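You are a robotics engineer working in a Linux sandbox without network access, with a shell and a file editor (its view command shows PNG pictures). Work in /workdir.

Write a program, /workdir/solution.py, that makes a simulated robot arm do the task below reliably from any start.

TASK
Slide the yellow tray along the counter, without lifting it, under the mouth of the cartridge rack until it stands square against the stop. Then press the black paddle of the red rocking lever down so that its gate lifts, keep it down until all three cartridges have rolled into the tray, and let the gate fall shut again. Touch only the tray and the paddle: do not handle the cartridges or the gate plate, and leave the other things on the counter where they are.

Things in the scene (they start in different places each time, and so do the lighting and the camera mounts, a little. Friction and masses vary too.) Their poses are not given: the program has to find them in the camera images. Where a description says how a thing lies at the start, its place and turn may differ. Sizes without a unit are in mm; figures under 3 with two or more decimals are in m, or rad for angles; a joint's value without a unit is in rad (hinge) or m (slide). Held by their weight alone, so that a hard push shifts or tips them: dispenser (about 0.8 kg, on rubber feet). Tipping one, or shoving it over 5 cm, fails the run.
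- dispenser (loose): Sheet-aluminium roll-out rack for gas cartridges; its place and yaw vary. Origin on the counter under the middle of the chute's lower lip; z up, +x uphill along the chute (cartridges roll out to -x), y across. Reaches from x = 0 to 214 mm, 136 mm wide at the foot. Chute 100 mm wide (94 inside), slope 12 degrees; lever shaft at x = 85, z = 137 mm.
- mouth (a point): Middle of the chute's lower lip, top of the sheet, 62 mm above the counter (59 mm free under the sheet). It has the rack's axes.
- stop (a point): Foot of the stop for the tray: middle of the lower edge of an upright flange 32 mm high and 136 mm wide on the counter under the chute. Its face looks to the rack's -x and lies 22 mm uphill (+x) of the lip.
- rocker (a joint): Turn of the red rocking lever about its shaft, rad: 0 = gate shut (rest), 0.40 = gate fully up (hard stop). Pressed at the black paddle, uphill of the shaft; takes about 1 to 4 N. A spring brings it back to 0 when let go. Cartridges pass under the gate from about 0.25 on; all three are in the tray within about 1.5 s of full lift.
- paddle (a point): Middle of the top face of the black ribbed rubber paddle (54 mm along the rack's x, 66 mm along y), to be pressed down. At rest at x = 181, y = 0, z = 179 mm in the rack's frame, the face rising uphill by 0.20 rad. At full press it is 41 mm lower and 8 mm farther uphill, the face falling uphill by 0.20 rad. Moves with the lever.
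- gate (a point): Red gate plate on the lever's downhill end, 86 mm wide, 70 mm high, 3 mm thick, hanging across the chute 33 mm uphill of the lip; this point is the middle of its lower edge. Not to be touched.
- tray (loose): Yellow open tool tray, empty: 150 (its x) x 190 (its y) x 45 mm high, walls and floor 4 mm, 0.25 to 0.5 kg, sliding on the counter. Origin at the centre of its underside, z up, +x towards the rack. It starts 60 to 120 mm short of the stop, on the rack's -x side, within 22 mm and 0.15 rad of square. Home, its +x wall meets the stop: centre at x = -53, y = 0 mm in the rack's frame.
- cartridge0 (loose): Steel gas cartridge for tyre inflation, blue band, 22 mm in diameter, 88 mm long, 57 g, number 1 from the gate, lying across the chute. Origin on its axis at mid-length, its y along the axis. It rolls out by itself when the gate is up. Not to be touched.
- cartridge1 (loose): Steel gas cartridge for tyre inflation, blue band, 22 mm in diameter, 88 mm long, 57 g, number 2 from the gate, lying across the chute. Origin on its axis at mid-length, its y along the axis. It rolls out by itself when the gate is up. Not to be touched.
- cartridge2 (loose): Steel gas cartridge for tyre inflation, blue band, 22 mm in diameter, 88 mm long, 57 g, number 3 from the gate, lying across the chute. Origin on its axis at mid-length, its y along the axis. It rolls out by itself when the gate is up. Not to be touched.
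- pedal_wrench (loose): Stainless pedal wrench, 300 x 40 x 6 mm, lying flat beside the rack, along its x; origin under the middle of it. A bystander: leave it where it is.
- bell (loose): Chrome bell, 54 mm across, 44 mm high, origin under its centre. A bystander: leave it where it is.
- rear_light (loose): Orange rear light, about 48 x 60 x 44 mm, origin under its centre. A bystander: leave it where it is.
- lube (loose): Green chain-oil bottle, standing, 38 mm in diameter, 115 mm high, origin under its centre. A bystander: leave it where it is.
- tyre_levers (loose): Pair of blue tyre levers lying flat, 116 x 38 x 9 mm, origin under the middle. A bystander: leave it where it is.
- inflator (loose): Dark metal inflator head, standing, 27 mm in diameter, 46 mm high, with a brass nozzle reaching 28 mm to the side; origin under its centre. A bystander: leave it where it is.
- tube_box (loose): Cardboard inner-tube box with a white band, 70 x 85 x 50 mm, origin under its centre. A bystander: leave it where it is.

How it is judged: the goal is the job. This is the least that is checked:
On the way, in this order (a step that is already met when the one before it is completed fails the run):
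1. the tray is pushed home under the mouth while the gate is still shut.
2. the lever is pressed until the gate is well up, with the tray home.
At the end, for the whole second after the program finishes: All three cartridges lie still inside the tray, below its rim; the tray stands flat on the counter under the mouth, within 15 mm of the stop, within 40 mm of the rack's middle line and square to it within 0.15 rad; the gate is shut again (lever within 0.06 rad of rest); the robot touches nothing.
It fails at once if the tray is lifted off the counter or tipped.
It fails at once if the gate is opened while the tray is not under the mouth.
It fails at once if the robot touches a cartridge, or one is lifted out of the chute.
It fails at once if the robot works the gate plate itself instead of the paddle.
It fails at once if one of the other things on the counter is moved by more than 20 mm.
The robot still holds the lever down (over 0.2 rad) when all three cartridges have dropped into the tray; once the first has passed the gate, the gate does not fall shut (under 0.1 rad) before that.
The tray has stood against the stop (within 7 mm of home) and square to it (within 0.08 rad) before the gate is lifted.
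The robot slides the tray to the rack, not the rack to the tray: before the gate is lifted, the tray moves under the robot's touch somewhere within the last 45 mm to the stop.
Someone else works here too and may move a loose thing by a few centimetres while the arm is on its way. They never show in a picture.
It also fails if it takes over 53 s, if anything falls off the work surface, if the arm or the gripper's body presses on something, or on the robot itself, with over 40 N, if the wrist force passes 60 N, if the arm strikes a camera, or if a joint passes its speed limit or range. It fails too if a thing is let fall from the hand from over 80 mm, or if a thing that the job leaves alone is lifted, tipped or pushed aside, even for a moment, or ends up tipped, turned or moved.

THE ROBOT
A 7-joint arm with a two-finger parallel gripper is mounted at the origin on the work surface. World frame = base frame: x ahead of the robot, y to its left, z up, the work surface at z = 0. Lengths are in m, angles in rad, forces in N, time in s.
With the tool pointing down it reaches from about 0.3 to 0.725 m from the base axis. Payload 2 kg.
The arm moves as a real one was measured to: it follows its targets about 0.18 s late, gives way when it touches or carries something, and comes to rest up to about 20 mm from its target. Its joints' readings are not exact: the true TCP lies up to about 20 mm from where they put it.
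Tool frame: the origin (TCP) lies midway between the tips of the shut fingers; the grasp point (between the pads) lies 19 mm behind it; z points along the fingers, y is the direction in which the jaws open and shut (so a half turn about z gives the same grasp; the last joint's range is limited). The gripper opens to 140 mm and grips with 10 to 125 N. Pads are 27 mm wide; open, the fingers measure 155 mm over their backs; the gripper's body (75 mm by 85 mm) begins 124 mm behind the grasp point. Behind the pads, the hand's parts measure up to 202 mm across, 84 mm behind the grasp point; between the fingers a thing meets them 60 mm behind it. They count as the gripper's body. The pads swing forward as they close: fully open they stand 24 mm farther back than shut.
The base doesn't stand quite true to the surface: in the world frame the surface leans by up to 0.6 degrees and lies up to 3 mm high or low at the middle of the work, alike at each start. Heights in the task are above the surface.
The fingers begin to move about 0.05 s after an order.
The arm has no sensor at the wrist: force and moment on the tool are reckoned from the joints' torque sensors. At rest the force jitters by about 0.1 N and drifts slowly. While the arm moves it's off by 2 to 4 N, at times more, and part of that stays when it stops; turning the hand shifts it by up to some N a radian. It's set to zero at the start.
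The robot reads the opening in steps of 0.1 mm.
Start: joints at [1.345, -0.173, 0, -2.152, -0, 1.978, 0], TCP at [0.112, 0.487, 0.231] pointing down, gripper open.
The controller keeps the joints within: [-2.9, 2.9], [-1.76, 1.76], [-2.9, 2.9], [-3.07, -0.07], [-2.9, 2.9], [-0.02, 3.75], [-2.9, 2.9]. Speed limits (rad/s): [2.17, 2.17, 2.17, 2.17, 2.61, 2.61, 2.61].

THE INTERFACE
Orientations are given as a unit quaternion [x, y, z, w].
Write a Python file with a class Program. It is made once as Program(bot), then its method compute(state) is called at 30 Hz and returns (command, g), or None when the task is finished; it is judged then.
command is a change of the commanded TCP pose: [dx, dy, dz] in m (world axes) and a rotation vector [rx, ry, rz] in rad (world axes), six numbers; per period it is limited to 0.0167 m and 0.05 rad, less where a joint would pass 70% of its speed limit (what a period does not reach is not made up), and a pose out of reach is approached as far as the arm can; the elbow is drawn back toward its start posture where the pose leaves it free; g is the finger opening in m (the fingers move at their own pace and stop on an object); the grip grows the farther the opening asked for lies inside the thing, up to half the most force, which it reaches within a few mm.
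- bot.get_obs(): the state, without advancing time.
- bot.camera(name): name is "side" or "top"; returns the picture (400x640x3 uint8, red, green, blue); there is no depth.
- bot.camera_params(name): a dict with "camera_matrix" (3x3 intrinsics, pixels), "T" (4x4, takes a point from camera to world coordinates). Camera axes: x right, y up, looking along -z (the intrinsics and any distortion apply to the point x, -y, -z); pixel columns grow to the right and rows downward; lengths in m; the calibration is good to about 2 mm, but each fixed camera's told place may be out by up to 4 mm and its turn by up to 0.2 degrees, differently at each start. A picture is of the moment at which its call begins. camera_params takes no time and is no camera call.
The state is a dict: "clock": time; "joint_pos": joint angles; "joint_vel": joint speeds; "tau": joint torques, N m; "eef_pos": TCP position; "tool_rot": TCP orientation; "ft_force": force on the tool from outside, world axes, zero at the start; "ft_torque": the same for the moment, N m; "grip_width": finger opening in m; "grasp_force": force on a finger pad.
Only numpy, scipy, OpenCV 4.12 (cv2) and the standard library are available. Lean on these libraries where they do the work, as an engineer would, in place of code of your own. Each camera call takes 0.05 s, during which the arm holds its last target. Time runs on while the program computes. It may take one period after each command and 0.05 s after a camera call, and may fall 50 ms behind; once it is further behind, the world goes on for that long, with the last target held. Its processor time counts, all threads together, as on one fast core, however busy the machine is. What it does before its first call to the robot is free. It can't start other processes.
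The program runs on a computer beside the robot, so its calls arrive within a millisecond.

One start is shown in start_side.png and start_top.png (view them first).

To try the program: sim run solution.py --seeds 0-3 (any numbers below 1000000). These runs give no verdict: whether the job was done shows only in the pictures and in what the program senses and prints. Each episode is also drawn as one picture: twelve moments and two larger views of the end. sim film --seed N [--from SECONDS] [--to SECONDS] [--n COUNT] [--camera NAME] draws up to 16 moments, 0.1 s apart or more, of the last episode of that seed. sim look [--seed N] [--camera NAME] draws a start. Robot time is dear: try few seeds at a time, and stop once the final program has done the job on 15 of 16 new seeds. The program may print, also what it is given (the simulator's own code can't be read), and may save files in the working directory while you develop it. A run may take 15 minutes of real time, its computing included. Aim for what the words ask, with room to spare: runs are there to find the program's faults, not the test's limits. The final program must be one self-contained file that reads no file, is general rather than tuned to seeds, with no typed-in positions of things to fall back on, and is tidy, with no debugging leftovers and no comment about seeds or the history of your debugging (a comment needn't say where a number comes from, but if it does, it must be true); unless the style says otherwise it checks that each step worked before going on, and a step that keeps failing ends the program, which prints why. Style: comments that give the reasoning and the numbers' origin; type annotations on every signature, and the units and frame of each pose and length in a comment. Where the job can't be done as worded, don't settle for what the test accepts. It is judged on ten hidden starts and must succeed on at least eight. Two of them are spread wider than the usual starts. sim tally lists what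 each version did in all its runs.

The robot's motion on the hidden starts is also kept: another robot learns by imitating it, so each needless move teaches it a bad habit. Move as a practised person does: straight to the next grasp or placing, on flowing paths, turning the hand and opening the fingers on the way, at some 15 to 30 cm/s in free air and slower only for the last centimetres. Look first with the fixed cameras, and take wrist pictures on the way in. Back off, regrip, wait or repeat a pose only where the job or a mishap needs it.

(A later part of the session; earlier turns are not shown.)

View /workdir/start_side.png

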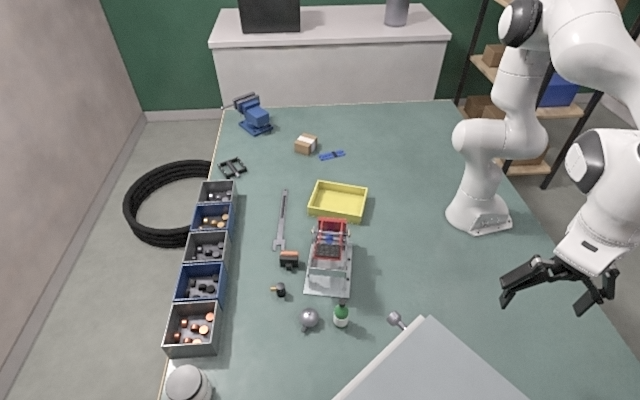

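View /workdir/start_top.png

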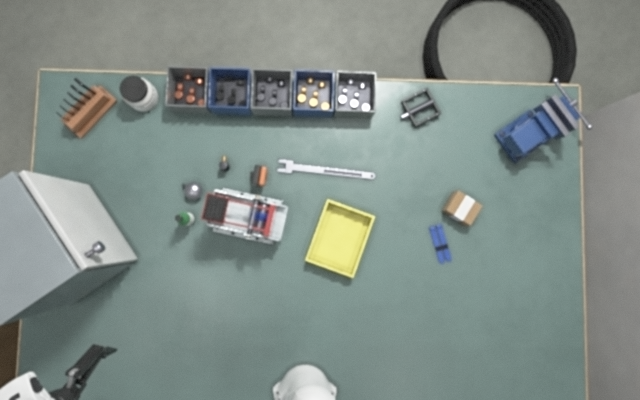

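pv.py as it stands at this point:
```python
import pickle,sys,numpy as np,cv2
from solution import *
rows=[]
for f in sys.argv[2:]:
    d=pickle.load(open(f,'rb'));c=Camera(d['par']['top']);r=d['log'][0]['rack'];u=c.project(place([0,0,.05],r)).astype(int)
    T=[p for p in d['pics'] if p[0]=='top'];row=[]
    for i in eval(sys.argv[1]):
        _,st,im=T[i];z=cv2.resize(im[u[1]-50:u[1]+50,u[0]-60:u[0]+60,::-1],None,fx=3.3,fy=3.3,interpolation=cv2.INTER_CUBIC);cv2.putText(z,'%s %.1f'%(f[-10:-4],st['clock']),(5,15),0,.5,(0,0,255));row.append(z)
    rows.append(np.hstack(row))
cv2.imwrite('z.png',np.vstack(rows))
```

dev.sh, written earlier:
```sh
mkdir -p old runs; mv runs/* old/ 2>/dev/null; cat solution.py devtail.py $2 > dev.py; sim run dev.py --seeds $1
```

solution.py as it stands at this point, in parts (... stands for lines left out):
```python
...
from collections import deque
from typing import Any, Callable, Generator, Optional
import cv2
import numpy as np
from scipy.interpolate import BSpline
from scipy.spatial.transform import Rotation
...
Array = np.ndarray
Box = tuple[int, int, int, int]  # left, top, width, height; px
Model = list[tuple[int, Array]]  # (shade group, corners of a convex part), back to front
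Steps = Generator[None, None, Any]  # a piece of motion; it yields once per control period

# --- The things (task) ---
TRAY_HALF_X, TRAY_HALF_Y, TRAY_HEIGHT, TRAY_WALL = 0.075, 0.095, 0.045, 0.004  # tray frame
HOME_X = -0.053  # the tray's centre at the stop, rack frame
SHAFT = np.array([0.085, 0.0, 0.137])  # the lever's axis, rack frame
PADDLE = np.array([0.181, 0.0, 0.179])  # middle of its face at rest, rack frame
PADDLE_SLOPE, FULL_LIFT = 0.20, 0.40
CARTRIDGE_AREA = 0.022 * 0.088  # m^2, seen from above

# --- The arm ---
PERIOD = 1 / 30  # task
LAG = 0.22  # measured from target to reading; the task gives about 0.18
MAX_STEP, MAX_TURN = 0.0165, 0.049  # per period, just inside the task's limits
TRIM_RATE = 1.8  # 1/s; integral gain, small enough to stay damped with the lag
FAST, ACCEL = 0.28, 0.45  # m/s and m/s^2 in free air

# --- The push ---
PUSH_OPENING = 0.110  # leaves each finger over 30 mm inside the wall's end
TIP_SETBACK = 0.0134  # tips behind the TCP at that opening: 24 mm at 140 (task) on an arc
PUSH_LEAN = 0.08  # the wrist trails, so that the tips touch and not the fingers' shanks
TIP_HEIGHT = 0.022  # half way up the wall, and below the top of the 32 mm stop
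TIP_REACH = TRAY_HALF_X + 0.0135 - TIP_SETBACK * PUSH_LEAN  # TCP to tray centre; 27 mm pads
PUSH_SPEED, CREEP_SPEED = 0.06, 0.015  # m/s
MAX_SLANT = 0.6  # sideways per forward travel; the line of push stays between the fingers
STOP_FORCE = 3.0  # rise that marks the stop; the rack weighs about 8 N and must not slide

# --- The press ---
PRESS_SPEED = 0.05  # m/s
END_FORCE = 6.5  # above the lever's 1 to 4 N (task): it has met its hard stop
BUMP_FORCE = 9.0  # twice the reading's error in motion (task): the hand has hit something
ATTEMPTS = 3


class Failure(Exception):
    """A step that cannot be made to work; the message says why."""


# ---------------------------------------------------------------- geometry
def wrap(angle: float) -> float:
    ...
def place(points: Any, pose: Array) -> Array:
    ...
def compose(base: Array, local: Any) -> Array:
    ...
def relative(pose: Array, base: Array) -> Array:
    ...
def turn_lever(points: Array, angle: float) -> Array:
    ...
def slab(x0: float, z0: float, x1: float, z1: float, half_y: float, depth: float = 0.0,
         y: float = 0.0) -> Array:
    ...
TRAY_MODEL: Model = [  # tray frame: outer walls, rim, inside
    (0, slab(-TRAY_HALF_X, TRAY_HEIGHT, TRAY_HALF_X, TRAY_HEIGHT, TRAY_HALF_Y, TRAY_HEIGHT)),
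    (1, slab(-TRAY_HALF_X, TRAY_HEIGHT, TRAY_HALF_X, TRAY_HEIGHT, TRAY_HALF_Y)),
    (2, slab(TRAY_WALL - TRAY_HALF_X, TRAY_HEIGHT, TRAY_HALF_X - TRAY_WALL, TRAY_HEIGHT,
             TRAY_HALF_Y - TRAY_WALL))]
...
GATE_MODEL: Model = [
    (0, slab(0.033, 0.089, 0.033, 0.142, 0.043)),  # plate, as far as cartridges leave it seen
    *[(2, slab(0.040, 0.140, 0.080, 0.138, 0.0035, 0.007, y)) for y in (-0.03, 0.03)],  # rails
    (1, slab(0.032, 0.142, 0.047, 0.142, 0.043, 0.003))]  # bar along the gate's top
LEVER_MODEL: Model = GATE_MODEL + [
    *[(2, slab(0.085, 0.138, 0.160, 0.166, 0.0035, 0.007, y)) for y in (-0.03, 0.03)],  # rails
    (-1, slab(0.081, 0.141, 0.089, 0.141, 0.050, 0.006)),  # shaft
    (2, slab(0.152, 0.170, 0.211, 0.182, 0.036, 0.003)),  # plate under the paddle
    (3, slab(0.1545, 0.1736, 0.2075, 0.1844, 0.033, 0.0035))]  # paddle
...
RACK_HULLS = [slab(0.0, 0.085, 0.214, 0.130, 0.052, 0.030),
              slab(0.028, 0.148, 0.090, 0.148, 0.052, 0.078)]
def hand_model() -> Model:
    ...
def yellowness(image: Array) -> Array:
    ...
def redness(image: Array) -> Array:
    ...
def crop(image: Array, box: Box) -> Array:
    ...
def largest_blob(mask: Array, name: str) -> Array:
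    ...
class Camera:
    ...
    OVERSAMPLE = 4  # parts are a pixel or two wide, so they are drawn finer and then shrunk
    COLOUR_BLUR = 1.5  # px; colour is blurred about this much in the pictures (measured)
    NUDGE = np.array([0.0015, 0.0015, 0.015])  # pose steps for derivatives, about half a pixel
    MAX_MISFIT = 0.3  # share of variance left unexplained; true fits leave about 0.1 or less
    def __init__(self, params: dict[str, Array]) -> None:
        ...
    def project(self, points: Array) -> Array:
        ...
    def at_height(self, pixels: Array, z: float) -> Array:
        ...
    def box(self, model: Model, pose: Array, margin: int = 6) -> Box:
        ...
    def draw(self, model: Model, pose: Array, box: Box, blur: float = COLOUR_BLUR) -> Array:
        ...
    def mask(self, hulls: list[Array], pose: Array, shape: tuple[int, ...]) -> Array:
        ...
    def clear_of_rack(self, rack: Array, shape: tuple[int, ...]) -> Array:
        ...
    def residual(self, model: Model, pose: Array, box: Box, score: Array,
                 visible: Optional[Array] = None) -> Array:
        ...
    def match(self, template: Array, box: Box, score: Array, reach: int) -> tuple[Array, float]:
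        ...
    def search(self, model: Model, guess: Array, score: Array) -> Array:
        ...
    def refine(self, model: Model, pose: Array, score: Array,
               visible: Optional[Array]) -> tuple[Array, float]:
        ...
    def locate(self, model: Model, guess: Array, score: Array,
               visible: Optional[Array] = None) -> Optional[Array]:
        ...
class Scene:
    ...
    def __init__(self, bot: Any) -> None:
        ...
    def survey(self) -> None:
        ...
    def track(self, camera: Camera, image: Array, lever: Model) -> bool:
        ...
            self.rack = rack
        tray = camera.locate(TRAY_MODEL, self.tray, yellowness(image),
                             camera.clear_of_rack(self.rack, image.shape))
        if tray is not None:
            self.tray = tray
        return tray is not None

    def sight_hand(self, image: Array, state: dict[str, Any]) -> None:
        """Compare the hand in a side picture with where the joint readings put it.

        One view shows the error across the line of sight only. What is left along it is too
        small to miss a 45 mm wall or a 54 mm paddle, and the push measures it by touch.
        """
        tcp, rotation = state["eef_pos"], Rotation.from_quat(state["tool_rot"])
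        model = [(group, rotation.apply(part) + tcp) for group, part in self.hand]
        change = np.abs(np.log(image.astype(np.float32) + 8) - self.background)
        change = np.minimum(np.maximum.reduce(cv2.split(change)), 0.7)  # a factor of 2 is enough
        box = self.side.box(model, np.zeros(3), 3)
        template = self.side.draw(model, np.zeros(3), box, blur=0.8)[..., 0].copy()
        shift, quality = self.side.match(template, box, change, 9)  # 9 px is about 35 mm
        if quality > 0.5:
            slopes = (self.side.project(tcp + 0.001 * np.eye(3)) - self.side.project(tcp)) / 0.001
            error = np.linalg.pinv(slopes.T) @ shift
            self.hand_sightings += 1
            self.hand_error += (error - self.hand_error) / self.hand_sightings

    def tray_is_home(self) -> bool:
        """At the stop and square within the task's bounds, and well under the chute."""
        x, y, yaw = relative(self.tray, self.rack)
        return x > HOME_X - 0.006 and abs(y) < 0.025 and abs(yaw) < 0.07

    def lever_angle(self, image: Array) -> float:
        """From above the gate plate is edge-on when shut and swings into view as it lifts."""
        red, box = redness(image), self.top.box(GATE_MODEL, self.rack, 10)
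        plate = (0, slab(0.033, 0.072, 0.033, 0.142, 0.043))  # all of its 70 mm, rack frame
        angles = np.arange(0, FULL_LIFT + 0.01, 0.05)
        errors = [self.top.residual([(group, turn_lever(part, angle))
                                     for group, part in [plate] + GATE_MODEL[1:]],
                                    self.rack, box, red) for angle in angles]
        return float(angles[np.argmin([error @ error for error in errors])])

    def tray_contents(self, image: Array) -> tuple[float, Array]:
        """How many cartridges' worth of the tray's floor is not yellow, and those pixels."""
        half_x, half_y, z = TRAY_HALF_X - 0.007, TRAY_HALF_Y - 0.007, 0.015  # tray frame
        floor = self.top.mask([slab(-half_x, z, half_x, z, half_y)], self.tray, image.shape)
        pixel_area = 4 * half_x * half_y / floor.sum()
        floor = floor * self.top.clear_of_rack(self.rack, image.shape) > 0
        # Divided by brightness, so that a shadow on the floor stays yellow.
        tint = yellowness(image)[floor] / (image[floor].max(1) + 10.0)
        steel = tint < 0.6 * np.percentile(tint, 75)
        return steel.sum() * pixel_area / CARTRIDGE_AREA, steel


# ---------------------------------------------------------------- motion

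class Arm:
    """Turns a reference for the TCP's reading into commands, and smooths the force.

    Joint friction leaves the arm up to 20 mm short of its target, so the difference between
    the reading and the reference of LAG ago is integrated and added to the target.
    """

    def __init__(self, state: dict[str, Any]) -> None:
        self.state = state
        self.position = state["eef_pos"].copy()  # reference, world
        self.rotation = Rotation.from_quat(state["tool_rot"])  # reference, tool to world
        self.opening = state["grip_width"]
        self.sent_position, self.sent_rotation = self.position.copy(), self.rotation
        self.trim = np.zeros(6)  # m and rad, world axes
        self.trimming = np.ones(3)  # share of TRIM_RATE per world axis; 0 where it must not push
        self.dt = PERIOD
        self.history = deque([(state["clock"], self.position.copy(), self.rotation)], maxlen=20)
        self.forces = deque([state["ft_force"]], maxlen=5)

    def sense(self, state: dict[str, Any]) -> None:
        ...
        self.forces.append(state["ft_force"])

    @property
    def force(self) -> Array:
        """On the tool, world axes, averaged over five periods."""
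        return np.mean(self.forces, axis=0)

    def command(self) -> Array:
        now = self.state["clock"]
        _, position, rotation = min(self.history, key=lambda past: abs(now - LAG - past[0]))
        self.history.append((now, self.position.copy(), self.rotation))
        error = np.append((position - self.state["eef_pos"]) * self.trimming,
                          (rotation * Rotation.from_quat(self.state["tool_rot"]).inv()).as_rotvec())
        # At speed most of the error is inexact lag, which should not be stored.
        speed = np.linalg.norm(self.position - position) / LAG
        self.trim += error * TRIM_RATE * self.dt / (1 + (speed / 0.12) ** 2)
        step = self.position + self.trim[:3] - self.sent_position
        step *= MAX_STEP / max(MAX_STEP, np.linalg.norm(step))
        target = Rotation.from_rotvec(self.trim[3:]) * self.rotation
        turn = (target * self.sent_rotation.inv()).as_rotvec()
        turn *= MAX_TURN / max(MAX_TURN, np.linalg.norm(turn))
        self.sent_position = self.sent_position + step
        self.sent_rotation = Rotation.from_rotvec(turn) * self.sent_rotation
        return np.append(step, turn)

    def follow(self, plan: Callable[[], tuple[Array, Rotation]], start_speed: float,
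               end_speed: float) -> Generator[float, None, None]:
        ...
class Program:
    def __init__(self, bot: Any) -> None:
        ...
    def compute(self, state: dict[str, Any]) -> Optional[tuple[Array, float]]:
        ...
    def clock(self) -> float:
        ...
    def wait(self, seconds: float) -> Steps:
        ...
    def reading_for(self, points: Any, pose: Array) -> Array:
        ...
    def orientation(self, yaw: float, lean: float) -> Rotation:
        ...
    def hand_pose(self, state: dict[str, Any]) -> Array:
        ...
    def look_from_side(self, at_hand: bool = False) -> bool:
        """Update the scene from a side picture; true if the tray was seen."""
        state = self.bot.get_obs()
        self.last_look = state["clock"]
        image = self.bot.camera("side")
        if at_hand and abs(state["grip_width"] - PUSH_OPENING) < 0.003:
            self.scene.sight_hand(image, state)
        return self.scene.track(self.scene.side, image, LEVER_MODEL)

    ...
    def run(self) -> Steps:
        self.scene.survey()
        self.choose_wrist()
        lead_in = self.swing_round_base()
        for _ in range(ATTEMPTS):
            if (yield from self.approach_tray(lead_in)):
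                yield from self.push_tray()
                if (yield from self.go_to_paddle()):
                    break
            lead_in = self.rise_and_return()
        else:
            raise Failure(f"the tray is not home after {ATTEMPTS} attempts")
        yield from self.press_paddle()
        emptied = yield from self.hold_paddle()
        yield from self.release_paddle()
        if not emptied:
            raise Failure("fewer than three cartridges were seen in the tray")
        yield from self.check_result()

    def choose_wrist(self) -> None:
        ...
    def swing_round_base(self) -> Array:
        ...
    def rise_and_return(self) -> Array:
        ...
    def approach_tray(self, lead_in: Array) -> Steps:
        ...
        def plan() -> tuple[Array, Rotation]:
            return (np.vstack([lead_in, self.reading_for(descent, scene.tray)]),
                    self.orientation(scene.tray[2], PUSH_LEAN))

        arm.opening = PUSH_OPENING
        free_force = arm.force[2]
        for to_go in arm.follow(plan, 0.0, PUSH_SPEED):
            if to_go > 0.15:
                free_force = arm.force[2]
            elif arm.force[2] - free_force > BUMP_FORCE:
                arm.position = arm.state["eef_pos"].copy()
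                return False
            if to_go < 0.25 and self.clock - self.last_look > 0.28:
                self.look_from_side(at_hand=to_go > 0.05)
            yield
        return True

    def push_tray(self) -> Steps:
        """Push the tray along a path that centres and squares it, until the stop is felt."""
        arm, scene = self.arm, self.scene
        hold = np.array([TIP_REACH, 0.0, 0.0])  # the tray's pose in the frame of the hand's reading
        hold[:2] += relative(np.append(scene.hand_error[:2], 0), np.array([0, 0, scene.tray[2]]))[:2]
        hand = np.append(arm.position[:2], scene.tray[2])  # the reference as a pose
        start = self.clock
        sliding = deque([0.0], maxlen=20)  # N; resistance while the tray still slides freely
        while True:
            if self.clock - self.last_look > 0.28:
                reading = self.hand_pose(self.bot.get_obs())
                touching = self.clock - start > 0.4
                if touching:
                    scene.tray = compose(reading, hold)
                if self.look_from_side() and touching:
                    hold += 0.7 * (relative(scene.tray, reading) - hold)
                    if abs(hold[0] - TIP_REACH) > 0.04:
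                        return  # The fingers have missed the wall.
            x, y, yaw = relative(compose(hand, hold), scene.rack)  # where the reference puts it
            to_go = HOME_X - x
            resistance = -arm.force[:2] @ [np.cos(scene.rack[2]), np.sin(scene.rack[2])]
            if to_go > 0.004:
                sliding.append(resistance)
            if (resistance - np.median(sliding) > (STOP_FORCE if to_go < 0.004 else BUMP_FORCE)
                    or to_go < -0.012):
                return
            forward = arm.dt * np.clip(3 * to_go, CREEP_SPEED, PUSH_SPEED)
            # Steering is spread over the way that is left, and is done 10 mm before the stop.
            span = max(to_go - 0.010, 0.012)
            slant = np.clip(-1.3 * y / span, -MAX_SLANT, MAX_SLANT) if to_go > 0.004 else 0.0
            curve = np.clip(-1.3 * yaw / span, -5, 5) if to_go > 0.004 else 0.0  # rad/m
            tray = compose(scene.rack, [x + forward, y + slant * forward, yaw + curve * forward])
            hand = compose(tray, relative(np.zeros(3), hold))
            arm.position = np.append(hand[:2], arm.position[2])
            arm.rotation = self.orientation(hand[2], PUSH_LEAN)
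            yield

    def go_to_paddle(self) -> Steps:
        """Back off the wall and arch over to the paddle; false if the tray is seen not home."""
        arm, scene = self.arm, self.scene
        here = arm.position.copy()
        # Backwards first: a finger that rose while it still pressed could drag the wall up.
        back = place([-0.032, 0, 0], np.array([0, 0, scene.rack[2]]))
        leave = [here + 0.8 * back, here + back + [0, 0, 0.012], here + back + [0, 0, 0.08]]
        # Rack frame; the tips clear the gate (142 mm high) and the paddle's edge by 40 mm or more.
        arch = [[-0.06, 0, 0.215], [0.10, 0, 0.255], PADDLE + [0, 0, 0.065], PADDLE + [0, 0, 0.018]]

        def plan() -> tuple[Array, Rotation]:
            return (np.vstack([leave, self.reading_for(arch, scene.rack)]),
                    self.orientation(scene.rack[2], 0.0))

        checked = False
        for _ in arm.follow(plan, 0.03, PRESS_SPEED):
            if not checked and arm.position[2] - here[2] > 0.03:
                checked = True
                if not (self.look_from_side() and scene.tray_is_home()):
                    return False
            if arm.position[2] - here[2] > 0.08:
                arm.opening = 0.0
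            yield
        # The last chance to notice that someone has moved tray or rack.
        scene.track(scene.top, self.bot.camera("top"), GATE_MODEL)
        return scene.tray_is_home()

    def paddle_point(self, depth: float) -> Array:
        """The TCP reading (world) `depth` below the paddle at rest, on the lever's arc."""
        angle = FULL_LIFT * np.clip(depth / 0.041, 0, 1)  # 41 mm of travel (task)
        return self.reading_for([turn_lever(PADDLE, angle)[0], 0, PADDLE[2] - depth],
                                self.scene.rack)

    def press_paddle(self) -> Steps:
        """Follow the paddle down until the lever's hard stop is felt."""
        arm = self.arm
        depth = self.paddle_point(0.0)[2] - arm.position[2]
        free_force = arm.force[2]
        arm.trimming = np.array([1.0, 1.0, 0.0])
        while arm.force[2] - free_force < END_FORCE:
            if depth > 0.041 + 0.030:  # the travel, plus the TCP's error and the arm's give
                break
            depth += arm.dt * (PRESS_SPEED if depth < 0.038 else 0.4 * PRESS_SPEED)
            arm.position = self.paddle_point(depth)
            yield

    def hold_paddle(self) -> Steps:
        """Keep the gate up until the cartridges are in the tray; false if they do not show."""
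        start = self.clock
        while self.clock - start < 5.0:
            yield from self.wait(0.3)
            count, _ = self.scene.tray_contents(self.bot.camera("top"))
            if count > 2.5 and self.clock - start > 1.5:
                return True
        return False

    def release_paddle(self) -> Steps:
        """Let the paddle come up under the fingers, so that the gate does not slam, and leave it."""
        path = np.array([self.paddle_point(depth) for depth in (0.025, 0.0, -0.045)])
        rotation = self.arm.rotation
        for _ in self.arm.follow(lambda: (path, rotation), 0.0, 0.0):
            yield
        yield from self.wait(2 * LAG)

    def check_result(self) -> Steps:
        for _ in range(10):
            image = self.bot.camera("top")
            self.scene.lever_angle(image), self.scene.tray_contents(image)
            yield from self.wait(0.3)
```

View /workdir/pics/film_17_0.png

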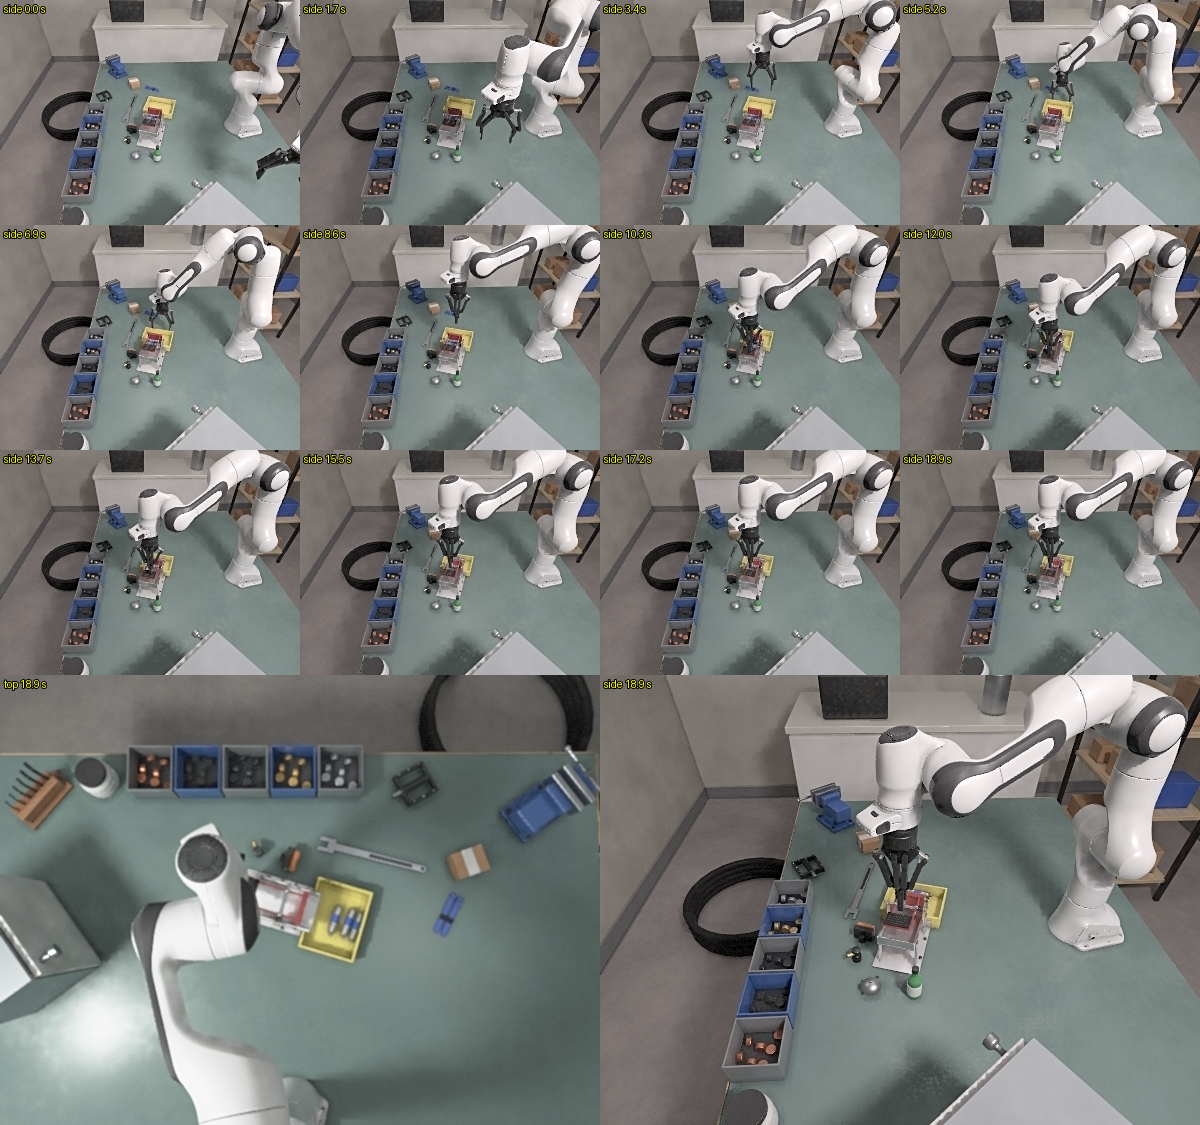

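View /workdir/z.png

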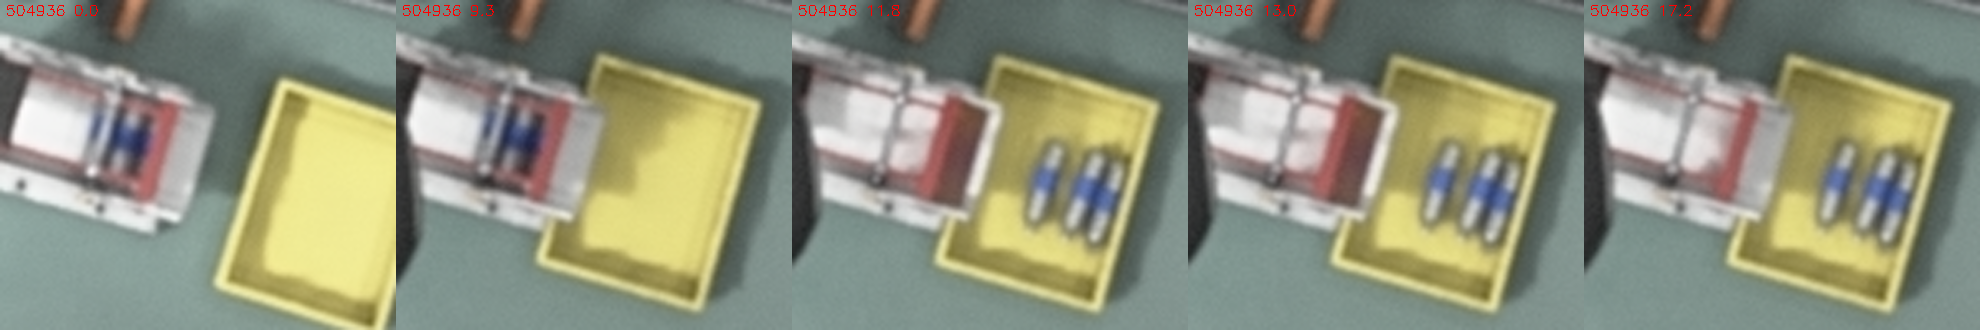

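```bash
cd /workdir; cat > ed.py <<'E'
s=open('solution.py').read()
def rep(a,b):
    global s
    assert s.count(a)==1,a; s=s.replace(a,b)
def between(a,b,new):
    global s
    i=s.index(a);j=s.index(b,i) if b else len(s);s=s[:i]+new+s[j:]
rep('''TIP_HEIGHT = 0.022  # half way''','''TIP_HEIGHT = 0.024  # half way''')
rep("PUSH_SPEED, CREEP_SPEED = 0.06, 0.015","PUSH_SPEED, CREEP_SPEED = 0.06, 0.012")
rep("STOP_FORCE = 3.0  # rise that marks the stop; the rack weighs about 8 N and must not slide","STOP_FORCE = 1.2  # rise that marks the stop; the rack slides at about 4 N (measured)")
rep('''What is left along it is too
        small to miss a 45 mm wall or a 54 mm paddle, and the push measures it by touch.''','''What is left along it is too
        small to miss a 45 mm wall or a 54 mm paddle.''')
between('    def tray_is_home','# ---------------------------------------------------------------- motion','''    def tray_is_home(self) -> bool:
        """Within the task's bounds (7 mm short, 40 mm aside, 0.08 rad), less the view's error."""
        x, y, yaw = relative(self.tray, self.rack)
        return x > HOME_X - 0.006 and abs(y) < 0.037 and abs(yaw) < 0.07

    def steel_in_tray(self, image: Array) -> Array:
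        """For each pixel of the tray's floor seen from above, the area (m^2) that is not yellow."""
        half_x, half_y, z = TRAY_HALF_X - 0.005, TRAY_HALF_Y - 0.005, 0.02  # tray frame
        floor = self.top.mask([slab(-half_x, z, half_x, z, half_y)], self.tray, image.shape)
        pixel_area = 4 * half_x * half_y / floor.sum()
        floor = floor * self.top.clear_of_rack(self.rack, image.shape) > 0
        # Divided by brightness, so that a shadow on the floor stays yellow.
        tint = yellowness(image)[floor] / (image[floor].max(1) + 10.0)
        return pixel_area * (tint < 0.6 * np.percentile(tint, 75))

    def chute_is_empty(self, image: Array) -> bool:
        """No blue band shows on the chute's middle line in a picture from above."""
        strip = slab(0.0, 0.084, 0.110, 0.107, 0.015)  # rack frame, level with the bands' tops
        r, g, b = image[self.top.mask([strip], self.rack, image.shape) > 0].T.astype(float)
        return np.count_nonzero(b > 1.25 * np.maximum(r, g) + 10) < 8  # a band covers about 50 px

    def lever_angle(self, image: Array) -> float:
        """The lever's turn in a side picture, where full travel shifts the paddle by some 9 px."""
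        red, box = redness(image), self.side.box(LEVER_MODEL, self.rack, 12)
        angles = np.linspace(0, FULL_LIFT, 9)
        errors = [self.side.residual([(group, turn_lever(part, angle))
                                      for group, part in LEVER_MODEL], self.rack, box, red)
                  for angle in angles]
        return float(angles[np.argmin([error @ error for error in errors])])


''')
rep("self.trimming = np.ones(3)  # share of TRIM_RATE per world axis; 0 where it must not push","self.trimming = True  # off against a stop, where the trim would only build up force")
between("        error = np.append((position - self","        step = self.position + self.trim",'''        if self.trimming:
            reading = Rotation.from_quat(self.state["tool_rot"])
            error = np.append(position - self.state["eef_pos"],
                              (rotation * reading.inv()).as_rotvec())
            # At speed most of the error is inexact lag, which should not be stored.
            speed = np.linalg.norm(self.position - position) / LAG
            self.trim += error * TRIM_RATE * self.dt / (1 + (speed / 0.12) ** 2)
''')
rep('''    def command(self) -> Array:''','''    def relax(self) -> None:
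        """Put the reference where the hand is, which takes away most of a contact's force."""
        self.position = self.state["eef_pos"].copy()

    def command(self) -> Array:''')
rep('''                arm.position = arm.state["eef_pos"].copy()
''','''                arm.relax()
''')
between("    def push_tray","    def go_to_paddle",'''    def push_tray(self) -> Steps:
        """Push the tray along a path that centres and squares it, until the stop is felt."""
        arm, scene = self.arm, self.scene
        hand = np.append(arm.position[:2], scene.tray[2])  # the reference, as a pose
        # The tray's pose in the frame of the hand's reading: expected at first, then as seen.
        hold = relative(compose(hand + [*scene.hand_error[:2], 0], [TIP_REACH, 0, 0]), hand)
        start = self.clock
        sliding = deque(maxlen=12)  # N; resistance while the tray still slides freely
        while True:
            if self.clock - self.last_look > LOOK_INTERVAL:
                reading = self.hand_pose(self.bot.get_obs())
                touching = self.clock - start > 2 * LAG
                if touching:
                    scene.tray = compose(reading, hold)  # where to start looking
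                if self.look_from_side() and touching:
                    hold += 0.7 * (relative(scene.tray, reading) - hold)
            x, y, yaw = relative(compose(hand, hold), scene.rack)  # the tray by the reference
            to_go = HOME_X - x
            gap = HOME_X - relative(compose(self.hand_pose(arm.state), hold), scene.rack)[0]
            resistance = -arm.force[:2] @ [np.cos(scene.rack[2]), np.sin(scene.rack[2])]
            if gap > 0.003 or not sliding:
                sliding.append(resistance)
            # So small a rise means the stop only where the pictures put it, give or take 3 mm.
            felt = resistance - np.median(sliding) > (STOP_FORCE if gap < 0.003 else 3 * STOP_FORCE)
            missed = hold[0] < TIP_REACH - 0.025  # the fingers have passed over the wall
            if felt or missed or gap < -0.004 or to_go < -0.012:
                break
            arm.trimming = gap > 0.003
            forward = arm.dt * np.clip(3 * to_go, CREEP_SPEED, PUSH_SPEED)
            slant = curve = 0.0
            if to_go > 0.003:
                # Steering is spread over the way that is left, to be done 10 mm before the stop.
                span = max(to_go - 0.010, 0.012) / 1.3
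                slant = np.clip(-y / span, -MAX_SLANT, MAX_SLANT)
                curve = np.clip(-yaw / span, -MAX_CURVE, MAX_CURVE)
            tray = compose(scene.rack, [x + forward, y + slant * forward, yaw + curve * forward])
            hand = compose(tray, relative(np.zeros(3), hold))
            arm.position = np.append(hand[:2], arm.position[2])
            arm.rotation = self.orientation(hand[2], PUSH_LEAN)
            yield
        arm.relax()
        arm.trimming = True

''')
rep("self.clock - self.last_look > 0.28:\n                self.look","self.clock - self.last_look > LOOK_INTERVAL:\n                self.look")
rep("STOP_FORCE = 1.2","MAX_CURVE = 5.0  # rad/m; in a tighter turn one finger would leave the wall\nSTOP_FORCE = 1.2")
rep("ATTEMPTS = 3\n","\nLOOK_INTERVAL = 0.28  # s between pictures while something is watched; each one takes 0.05\nATTEMPTS = 3\n")
between("    def press_paddle",None,'''    def press_paddle(self) -> Steps:
        """Follow the paddle down until the lever's hard stop is felt."""
        arm = self.arm
        depth = self.paddle_point(0.0)[2] - arm.position[2]
        free_force = arm.force[2]
        while arm.force[2] - free_force < END_FORCE:
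            if depth > PADDLE_TRAVEL + 0.045:  # more than the TCP's error and the arm's give
                yield from self.release_paddle()
                raise Failure("the lever's end stop was not felt")
            arm.trimming = depth < 0
            depth += arm.dt * (PRESS_SPEED if depth < PADDLE_TRAVEL else 0.5 * PRESS_SPEED)
            arm.position = self.paddle_point(depth)
            yield
        # The arm has not yet followed the last orders; they would only add force.
        arm.position = self.paddle_point(depth - 0.5 * PRESS_SPEED * LAG)

    def hold_paddle(self) -> Steps:
        """Keep the gate up until two pictures in a row show the job done, or 4 s have passed."""
        start, confirmed = self.clock, 0
        while confirmed < 2 and self.clock - start < 4.0:  # 1.5 s should do (task)
            yield from self.wait(LOOK_INTERVAL)
            image = self.bot.camera("top")
            steel = self.scene.steel_in_tray(image)
            done = steel.sum() > THREE_CARTRIDGES and self.scene.chute_is_empty(image)
            confirmed = confirmed + 1 if done else 0
        return steel

    def release_paddle(self) -> Steps:
        """Let the paddle come up under the fingers, so that the gate does not slam, and leave it."""
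        path = np.array([self.paddle_point(depth) for depth in (0.025, 0.0, -0.050)])
        rotation = self.arm.rotation
        for _ in self.arm.follow(lambda: (path, rotation), 0.0, 0.0):
            yield
        yield from self.wait(1.5 * LAG)

    def check_result(self, before: Array) -> Steps:
        """See that the gate is shut and the cartridges lie still; `before` is the last view."""
        if self.scene.lever_angle(self.bot.camera("side")) > 0.12:
            raise Failure("the gate has not fallen shut")
        for _ in range(12):
            image = self.bot.camera("top")
            steel = self.scene.steel_in_tray(image)
            if np.abs(steel - before).sum() < 0.2 * CARTRIDGE_AREA:
                break
            before = steel
            yield from self.wait(0.5)
        else:
            raise Failure("the cartridges do not come to rest")
        if steel.sum() < THREE_CARTRIDGES or not self.scene.chute_is_empty(image):
            raise Failure("fewer than three cartridges are seen in the tray")
''')
rep('''        emptied = yield from self.hold_paddle()
        yield from self.release_paddle()
        if not emptied:
            raise Failure("fewer than three cartridges were seen in the tray")
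        yield from self.check_result()
''','''        steel = yield from self.hold_paddle()
        yield from self.release_paddle()
        yield from self.check_result(steel)
''')
rep("np.clip(depth / 0.041, 0, 1)  # 41 mm of travel (task)","np.clip(depth / PADDLE_TRAVEL, 0, 1)")
rep("PADDLE_SLOPE, FULL_LIFT = 0.20, 0.40","PADDLE_TRAVEL, FULL_LIFT = 0.041, 0.40  # m down and rad, from rest to the hard stop")
rep("BUMP_FORCE = 9.0","THREE_CARTRIDGES = 2.3 * CARTRIDGE_AREA  # three cover about 2.7, their ends being tapered\nBUMP_FORCE = 9.0")
open('solution.py','w').write(s)
E
python3 ed.py
sed -i "s/^_wrap(Scene,'tray_contents'.*/_wrap(Scene,'steel_in_tray',lambda s,r:round(float(r.sum()\/CARTRIDGE_AREA),2));_wrap(Scene,'chute_is_empty',lambda s,r:bool(r))/" devtail.py
cat > summ.py <<'E'
import pickle,sys,numpy as np
from solution import *
np.set_printoptions(precision=1,suppress=True,linewidth=220)
for f in sys.argv[1:]:
    d=pickle.load(open(f,'rb'));L=d['log'];ev=d['ev'];E=lambda n:[e[2] for e in ev if e[1]==n]
    ph=[(l['ph'][:5],round(l['st']['clock'],1)) for i,l in enumerate(L) if i==0 or l['ph']!=L[i-1]['ph']]
    print(f,'rack,tray0',E('survey')[0],'he',L[-1]['he']*1e3,len(E('sight_hand')),E('sight_hand')[-1][0]);print('  ',ph,'cpu',round(max(l['cpu'] for l in L[1:])*1e3))
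    T=E('track');print('   track',[(tuple(int(round(v)) for v in t[2]) if t[0] else None) for t in T])
    if len({tuple(t[1]) for t in T}|{tuple(E('survey')[0][0])})>1: print('   RACK CHANGED',[t[1] for t in T])
    R=E('refine');top=[p for p in d['pics'] if p[0]=='top'];c=Camera(d['par']['top']);r0=L[0]['rack']
    g=[c.locate(GATE_MODEL,L[-1]['rack'],redness(top[i][2])) for i in((0,1,-1) if len(top)>1 else ())];t=c.locate(TRAY_MODEL,L[-1]['tray'],yellowness(top[-1][2]),c.clear_of_rack(L[-1]['rack'],(400,640)))
    P=[l for l in L if l['ph']=='push_tray'];z=[(l['st']['eef_pos'][2]+l['he'][2]+TIP_SETBACK)*1e3 for l in P] or [0]
    H=[l for l in L if l['ph']=='hold_paddle']
    print('   gate vs start',[None if x is None else relative(x,r0)*1e3 for x in g],'tray end',None if t is None else relative(t,r0)*1e3,'tipz %.0f..%.0f'%(min(z),max(z)),'maxmisfit',max(r[1] for r in R))
    if H: l=H[-1];print('   press at',np.r_[relative(np.r_[(l['st']['eef_pos']+l['he'])[:2],0],l['rack'])[:2],(l['st']['eef_pos']+l['he'])[2]]*1e3,'F',l['f'],E('steel_in_tray'),E('chute_is_empty'),E('lever_angle'),'q7min %.2f'%min(l['st']['joint_pos'][6] for l in L))
E
sh dev.sh 1-6; python3 summ.py runs/*; python3 pv.py 0,1,2,-1 runs/*
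```

View /workdir/z.png

```text
seed 1: ran (14.57 s)
  peaks (forces smoothed over 0.04 s; joint_speed as a share of its limit): {'wrist_N': 10.27, 'joint_speed': 0.3}
  printed:
    r_454619
seed 2: ran (13.8 s)
  peaks (forces smoothed over 0.04 s; joint_speed as a share of its limit): {'wrist_N': 10.19, 'joint_speed': 0.33}
  printed:
    r_493952
seed 3: ran (17.95 s, 0.05 s of it while the program computed)
  peaks (forces smoothed over 0.04 s; joint_speed as a share of its limit): {'wrist_N': 7.55, 'joint_speed': 0.26}
  printed:
    Stopped: fewer than three cartridges are seen in the tray.
    r_585983
seed 4: ran (12.67 s)
  peaks (forces smoothed over 0.04 s; joint_speed as a share of its limit): {'wrist_N': 7.76, 'joint_speed': 0.36}
  printed:
    r_527996
seed 5: ran (13.5 s)
  peaks (forces smoothed over 0.04 s; joint_speed as a share of its limit): {'wrist_N': 10.73, 'joint_speed': 0.35}
  printed:
    r_531105
seed 6: ran (14.62 s)
  peaks (forces smoothed over 0.04 s; joint_speed as a share of its limit): {'wrist_N': 7.87, 'joint_speed': 0.29}
  printed:
    r_446294
seed 1 drawn, picture: /workdir/pics/film_23_1.png
seed 2 drawn, picture: /workdir/pics/film_23_2.png
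seed 3 drawn, picture: /workdir/pics/film_23_3.png
seed 4 drawn, picture: /workdir/pics/film_23_4.png
seed 5 drawn, picture: /workdir/pics/film_23_5.png
seed 6 drawn, picture: /workdir/pics/film_23_6.png
6 run
runs/r_446294.pkl rack,tray0 ([446.3, -35.4, 1489.2], [-169.3, -16.8, -7.4]) he [-2.9  3.2 -4. ] 3 3
   [('appro', 0.0), ('push_', 4.6), ('go_to', 7.6), ('press', 10.0), ('hold_', 11.4), ('relea', 12.0), ('end', 13.2)] cpu 21
   track [(-169, -16, -12), (-170, -16, -11), (-169, -17, -21), (-168, -17, -31), (-169, -17, -28), (-164, -18, -4), (-150, -18, -17), (-130, -15, -12), (-111, -10, 0), (-93, -6, -4), (-77, -2, 0), (-61, 1, -4), (-56, 2, -1), (-54, 2, -1), (-53, 2, 1), (-54, 1, -1), (-52, 3, 6)]
   gate vs start [array([-0.5, -1.3, 10.4]), array([ 0.1, -1.4, 10.1]), array([ 1.1, -0.2,  6.8])] tray end [-52.4   3.5   5.9] tipz 14..34 maxmisfit 0.102
   press at [191.7   0.1 144.8] F [-2.9 -1.2  6.6] [2.65, 2.54, 2.52] [True, True, True] [0.0] q7min -2.34
runs/r_454619.pkl rack,tray0 ([454.6, 18.2, 1850.2], [-163.4, -3.5, -84.7]) he [-2.6  7.1 -9. ] 3 3
   [('appro', 0.0), ('push_', 4.4), ('go_to', 7.1), ('press', 9.5), ('hold_', 11.4), ('relea', 11.9), ('end', 13.2)] cpu 26
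   track [(-163, -3, -88), (-164, -3, -83), (-164, -3, -81), (-163, -3, -88), (-164, -3, -85), (-154, -5, -56), (-136, -7, -45), (-115, -6, -35), (-97, -5, -23), (-81, -3, -14), (-65, -1, -10), (-57, 0, -4), (-54, 0, -2), (-54, 0, -6), (-54, 0, -6), (-54, 4, 6)]
   gate vs start [array([ -1.2,   0.9, -18.5]), array([ -1.4,   1.2, -22.3]), array([  0.1,   2.4, -31.1])] tray end [-56.2   3.7   4.9] tipz 14..31 maxmisfit 0.126
   press at [191.8   2.4 138. ] F [0.7 0.5 7.1] [2.56, 2.54, 2.53] [True, True, True] [0.0] q7min -2.44
runs/r_493952.pkl rack,tray0 ([494.0, -52.9, 1334.1], [-114.4, 9.6, -102.3]) he [ 0.6  3.9 -5.3] 3 3
   [('appro', 0.0), ('push_', 4.4), ('go_to', 6.5), ('press', 8.8), ('hold_', 10.6), ('relea', 11.2), ('end', 12.4)] cpu 21
   track [(-115, 10, -104), (-115, 10, -103), (-114, 10, -103), (-114, 10, -104), (-114, 10, -103), (-110, 10, -73), (-96, 7, -32), (-74, 2, -9), (-60, -1, 4), (-56, -1, 2), (-54, -2, 2), (-52, -2, -2), (-52, -3, -1), (-50, -4, -2)]
   gate vs start [array([ -0.4,   0.9, -12.4]), array([ -0.5,   0.6, -15.2]), array([1.4, 0.2, 8.3])] tray end None tipz 16..32 maxmisfit 0.12
   press at [190.5  -2.4 142.8] F [-1.8 -2.   8.5] [2.67, 2.67, 2.66] [True, True, True] [0.05] q7min -2.04
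runs/r_527996.pkl rack,tray0 ([528.0, 162.5, 1332.8], [-114.4, 20.7, 19.0]) he [-7.5  4.2 -2.7] 3 3
   [('appro', 0.0), ('push_', 3.6), ('go_to', 5.7), ('press', 8.2), ('hold_', 9.5), ('relea', 10.1), ('end', 11.3)] cpu 31
   track [(-114, 22, 30), (-114, 22, 29), (-114, 21, 34), (-114, 21, 32), (-114, 20, 34), (-112, 20, 65), (-99, 13, 57), (-80, 4, 26), (-63, 0, 6), (-58, -2, 2), (-54, -2, -5), (-52, -2, -7), (-51, -2, -4), (-52, -3, -16)]
   gate vs start [array([ -0.7,   2.5, -27.2]), array([ -0.8,   2.3, -24.2]), array([ 0.1,  1.5, -3.8])] tray end [-55.2  -2.7 -14.4] tipz 17..35 maxmisfit 0.111
   press at [191.8  -2.8 148.7] F [ 0.1 -0.6  8.7] [2.45, 2.55, 2.55] [True, True, True] [0.0] q7min -1.67
runs/r_531105.pkl rack,tray0 ([531.1, 198.0, 1448.4], [-150.3, 1.0, -137.8]) he [-6.4  4.2 -3.6] 3 3
   [('appro', 0.0), ('push_', 3.7), ('go_to', 6.3), ('press', 8.7), ('hold_', 10.3), ('relea', 10.9), ('end', 12.1)] cpu 25
   track [(-150, 1, -140), (-150, 1, -139), (-150, 1, -139), (-150, 1, -139), (-151, 1, -138), (-147, 1, -112), (-132, -3, -76), (-113, -5, -50), (-93, -5, -33), (-77, -4, -8), (-63, -2, 3), (-58, -2, 2), (-55, -1, -8), (-54, -1, -5), (-54, -1, -6), (-55, -1, 3)]
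   gate vs start [array([-0.8,  0.5, -8.8]), array([ -0.7,   1.5, -18.9]), array([ -0.7,   1.5, -16.3])] tray end None tipz 17..34 maxmisfit 0.066
   press at [190.2  -3.  147.5] F [-0.6 -1.9  9.6] [2.57, 2.55, 2.54] [True, True, True] [0.0] q7min -1.65
runs/r_585983.pkl rack,tray0 ([586.0, -44.7, 1609.0], [-156.3, 4.4, -49.7]) he [-0.7  3.4 -4.8] 3 3
   [('appro', 0.0), ('push_', 4.8), ('go_to', 7.2), ('press', 9.5), ('hold_', 11.1), ('relea', 15.3), ('end', 16.5)] cpu 26
   track [(-157, 5, -62), (-157, 5, -67), (-156, 5, -65), (-156, 4, -62), (-156, 5, -61), (-153, 3, -30), (-138, 0, -28), (-120, 0, -20), (-102, 1, -9), (-83, 1, -5), (-67, 1, 0), (-58, 1, -3), (-55, 1, -4), (-55, 1, -2), (-56, -1, 12)]
   gate vs start [array([-0.2, -0.3,  1.2]), array([-0.2, -0.3,  0.8]), array([ 0.7, -1.3, 11.2])] tray end [-59.7   1.2   2. ] tipz 15..30 maxmisfit 0.077
   press at [189.3   1.1 144.2] F [-2.9  1.4  5.3] [1.96, 1.8, 1.8, 1.76, 1.76, 1.77, 1.76, 1.77, 1.76, 1.77, 1.77, 1.77, 1.76, 1.76, 1.76, 1.79] [] [0.0] q7min -2.24
```

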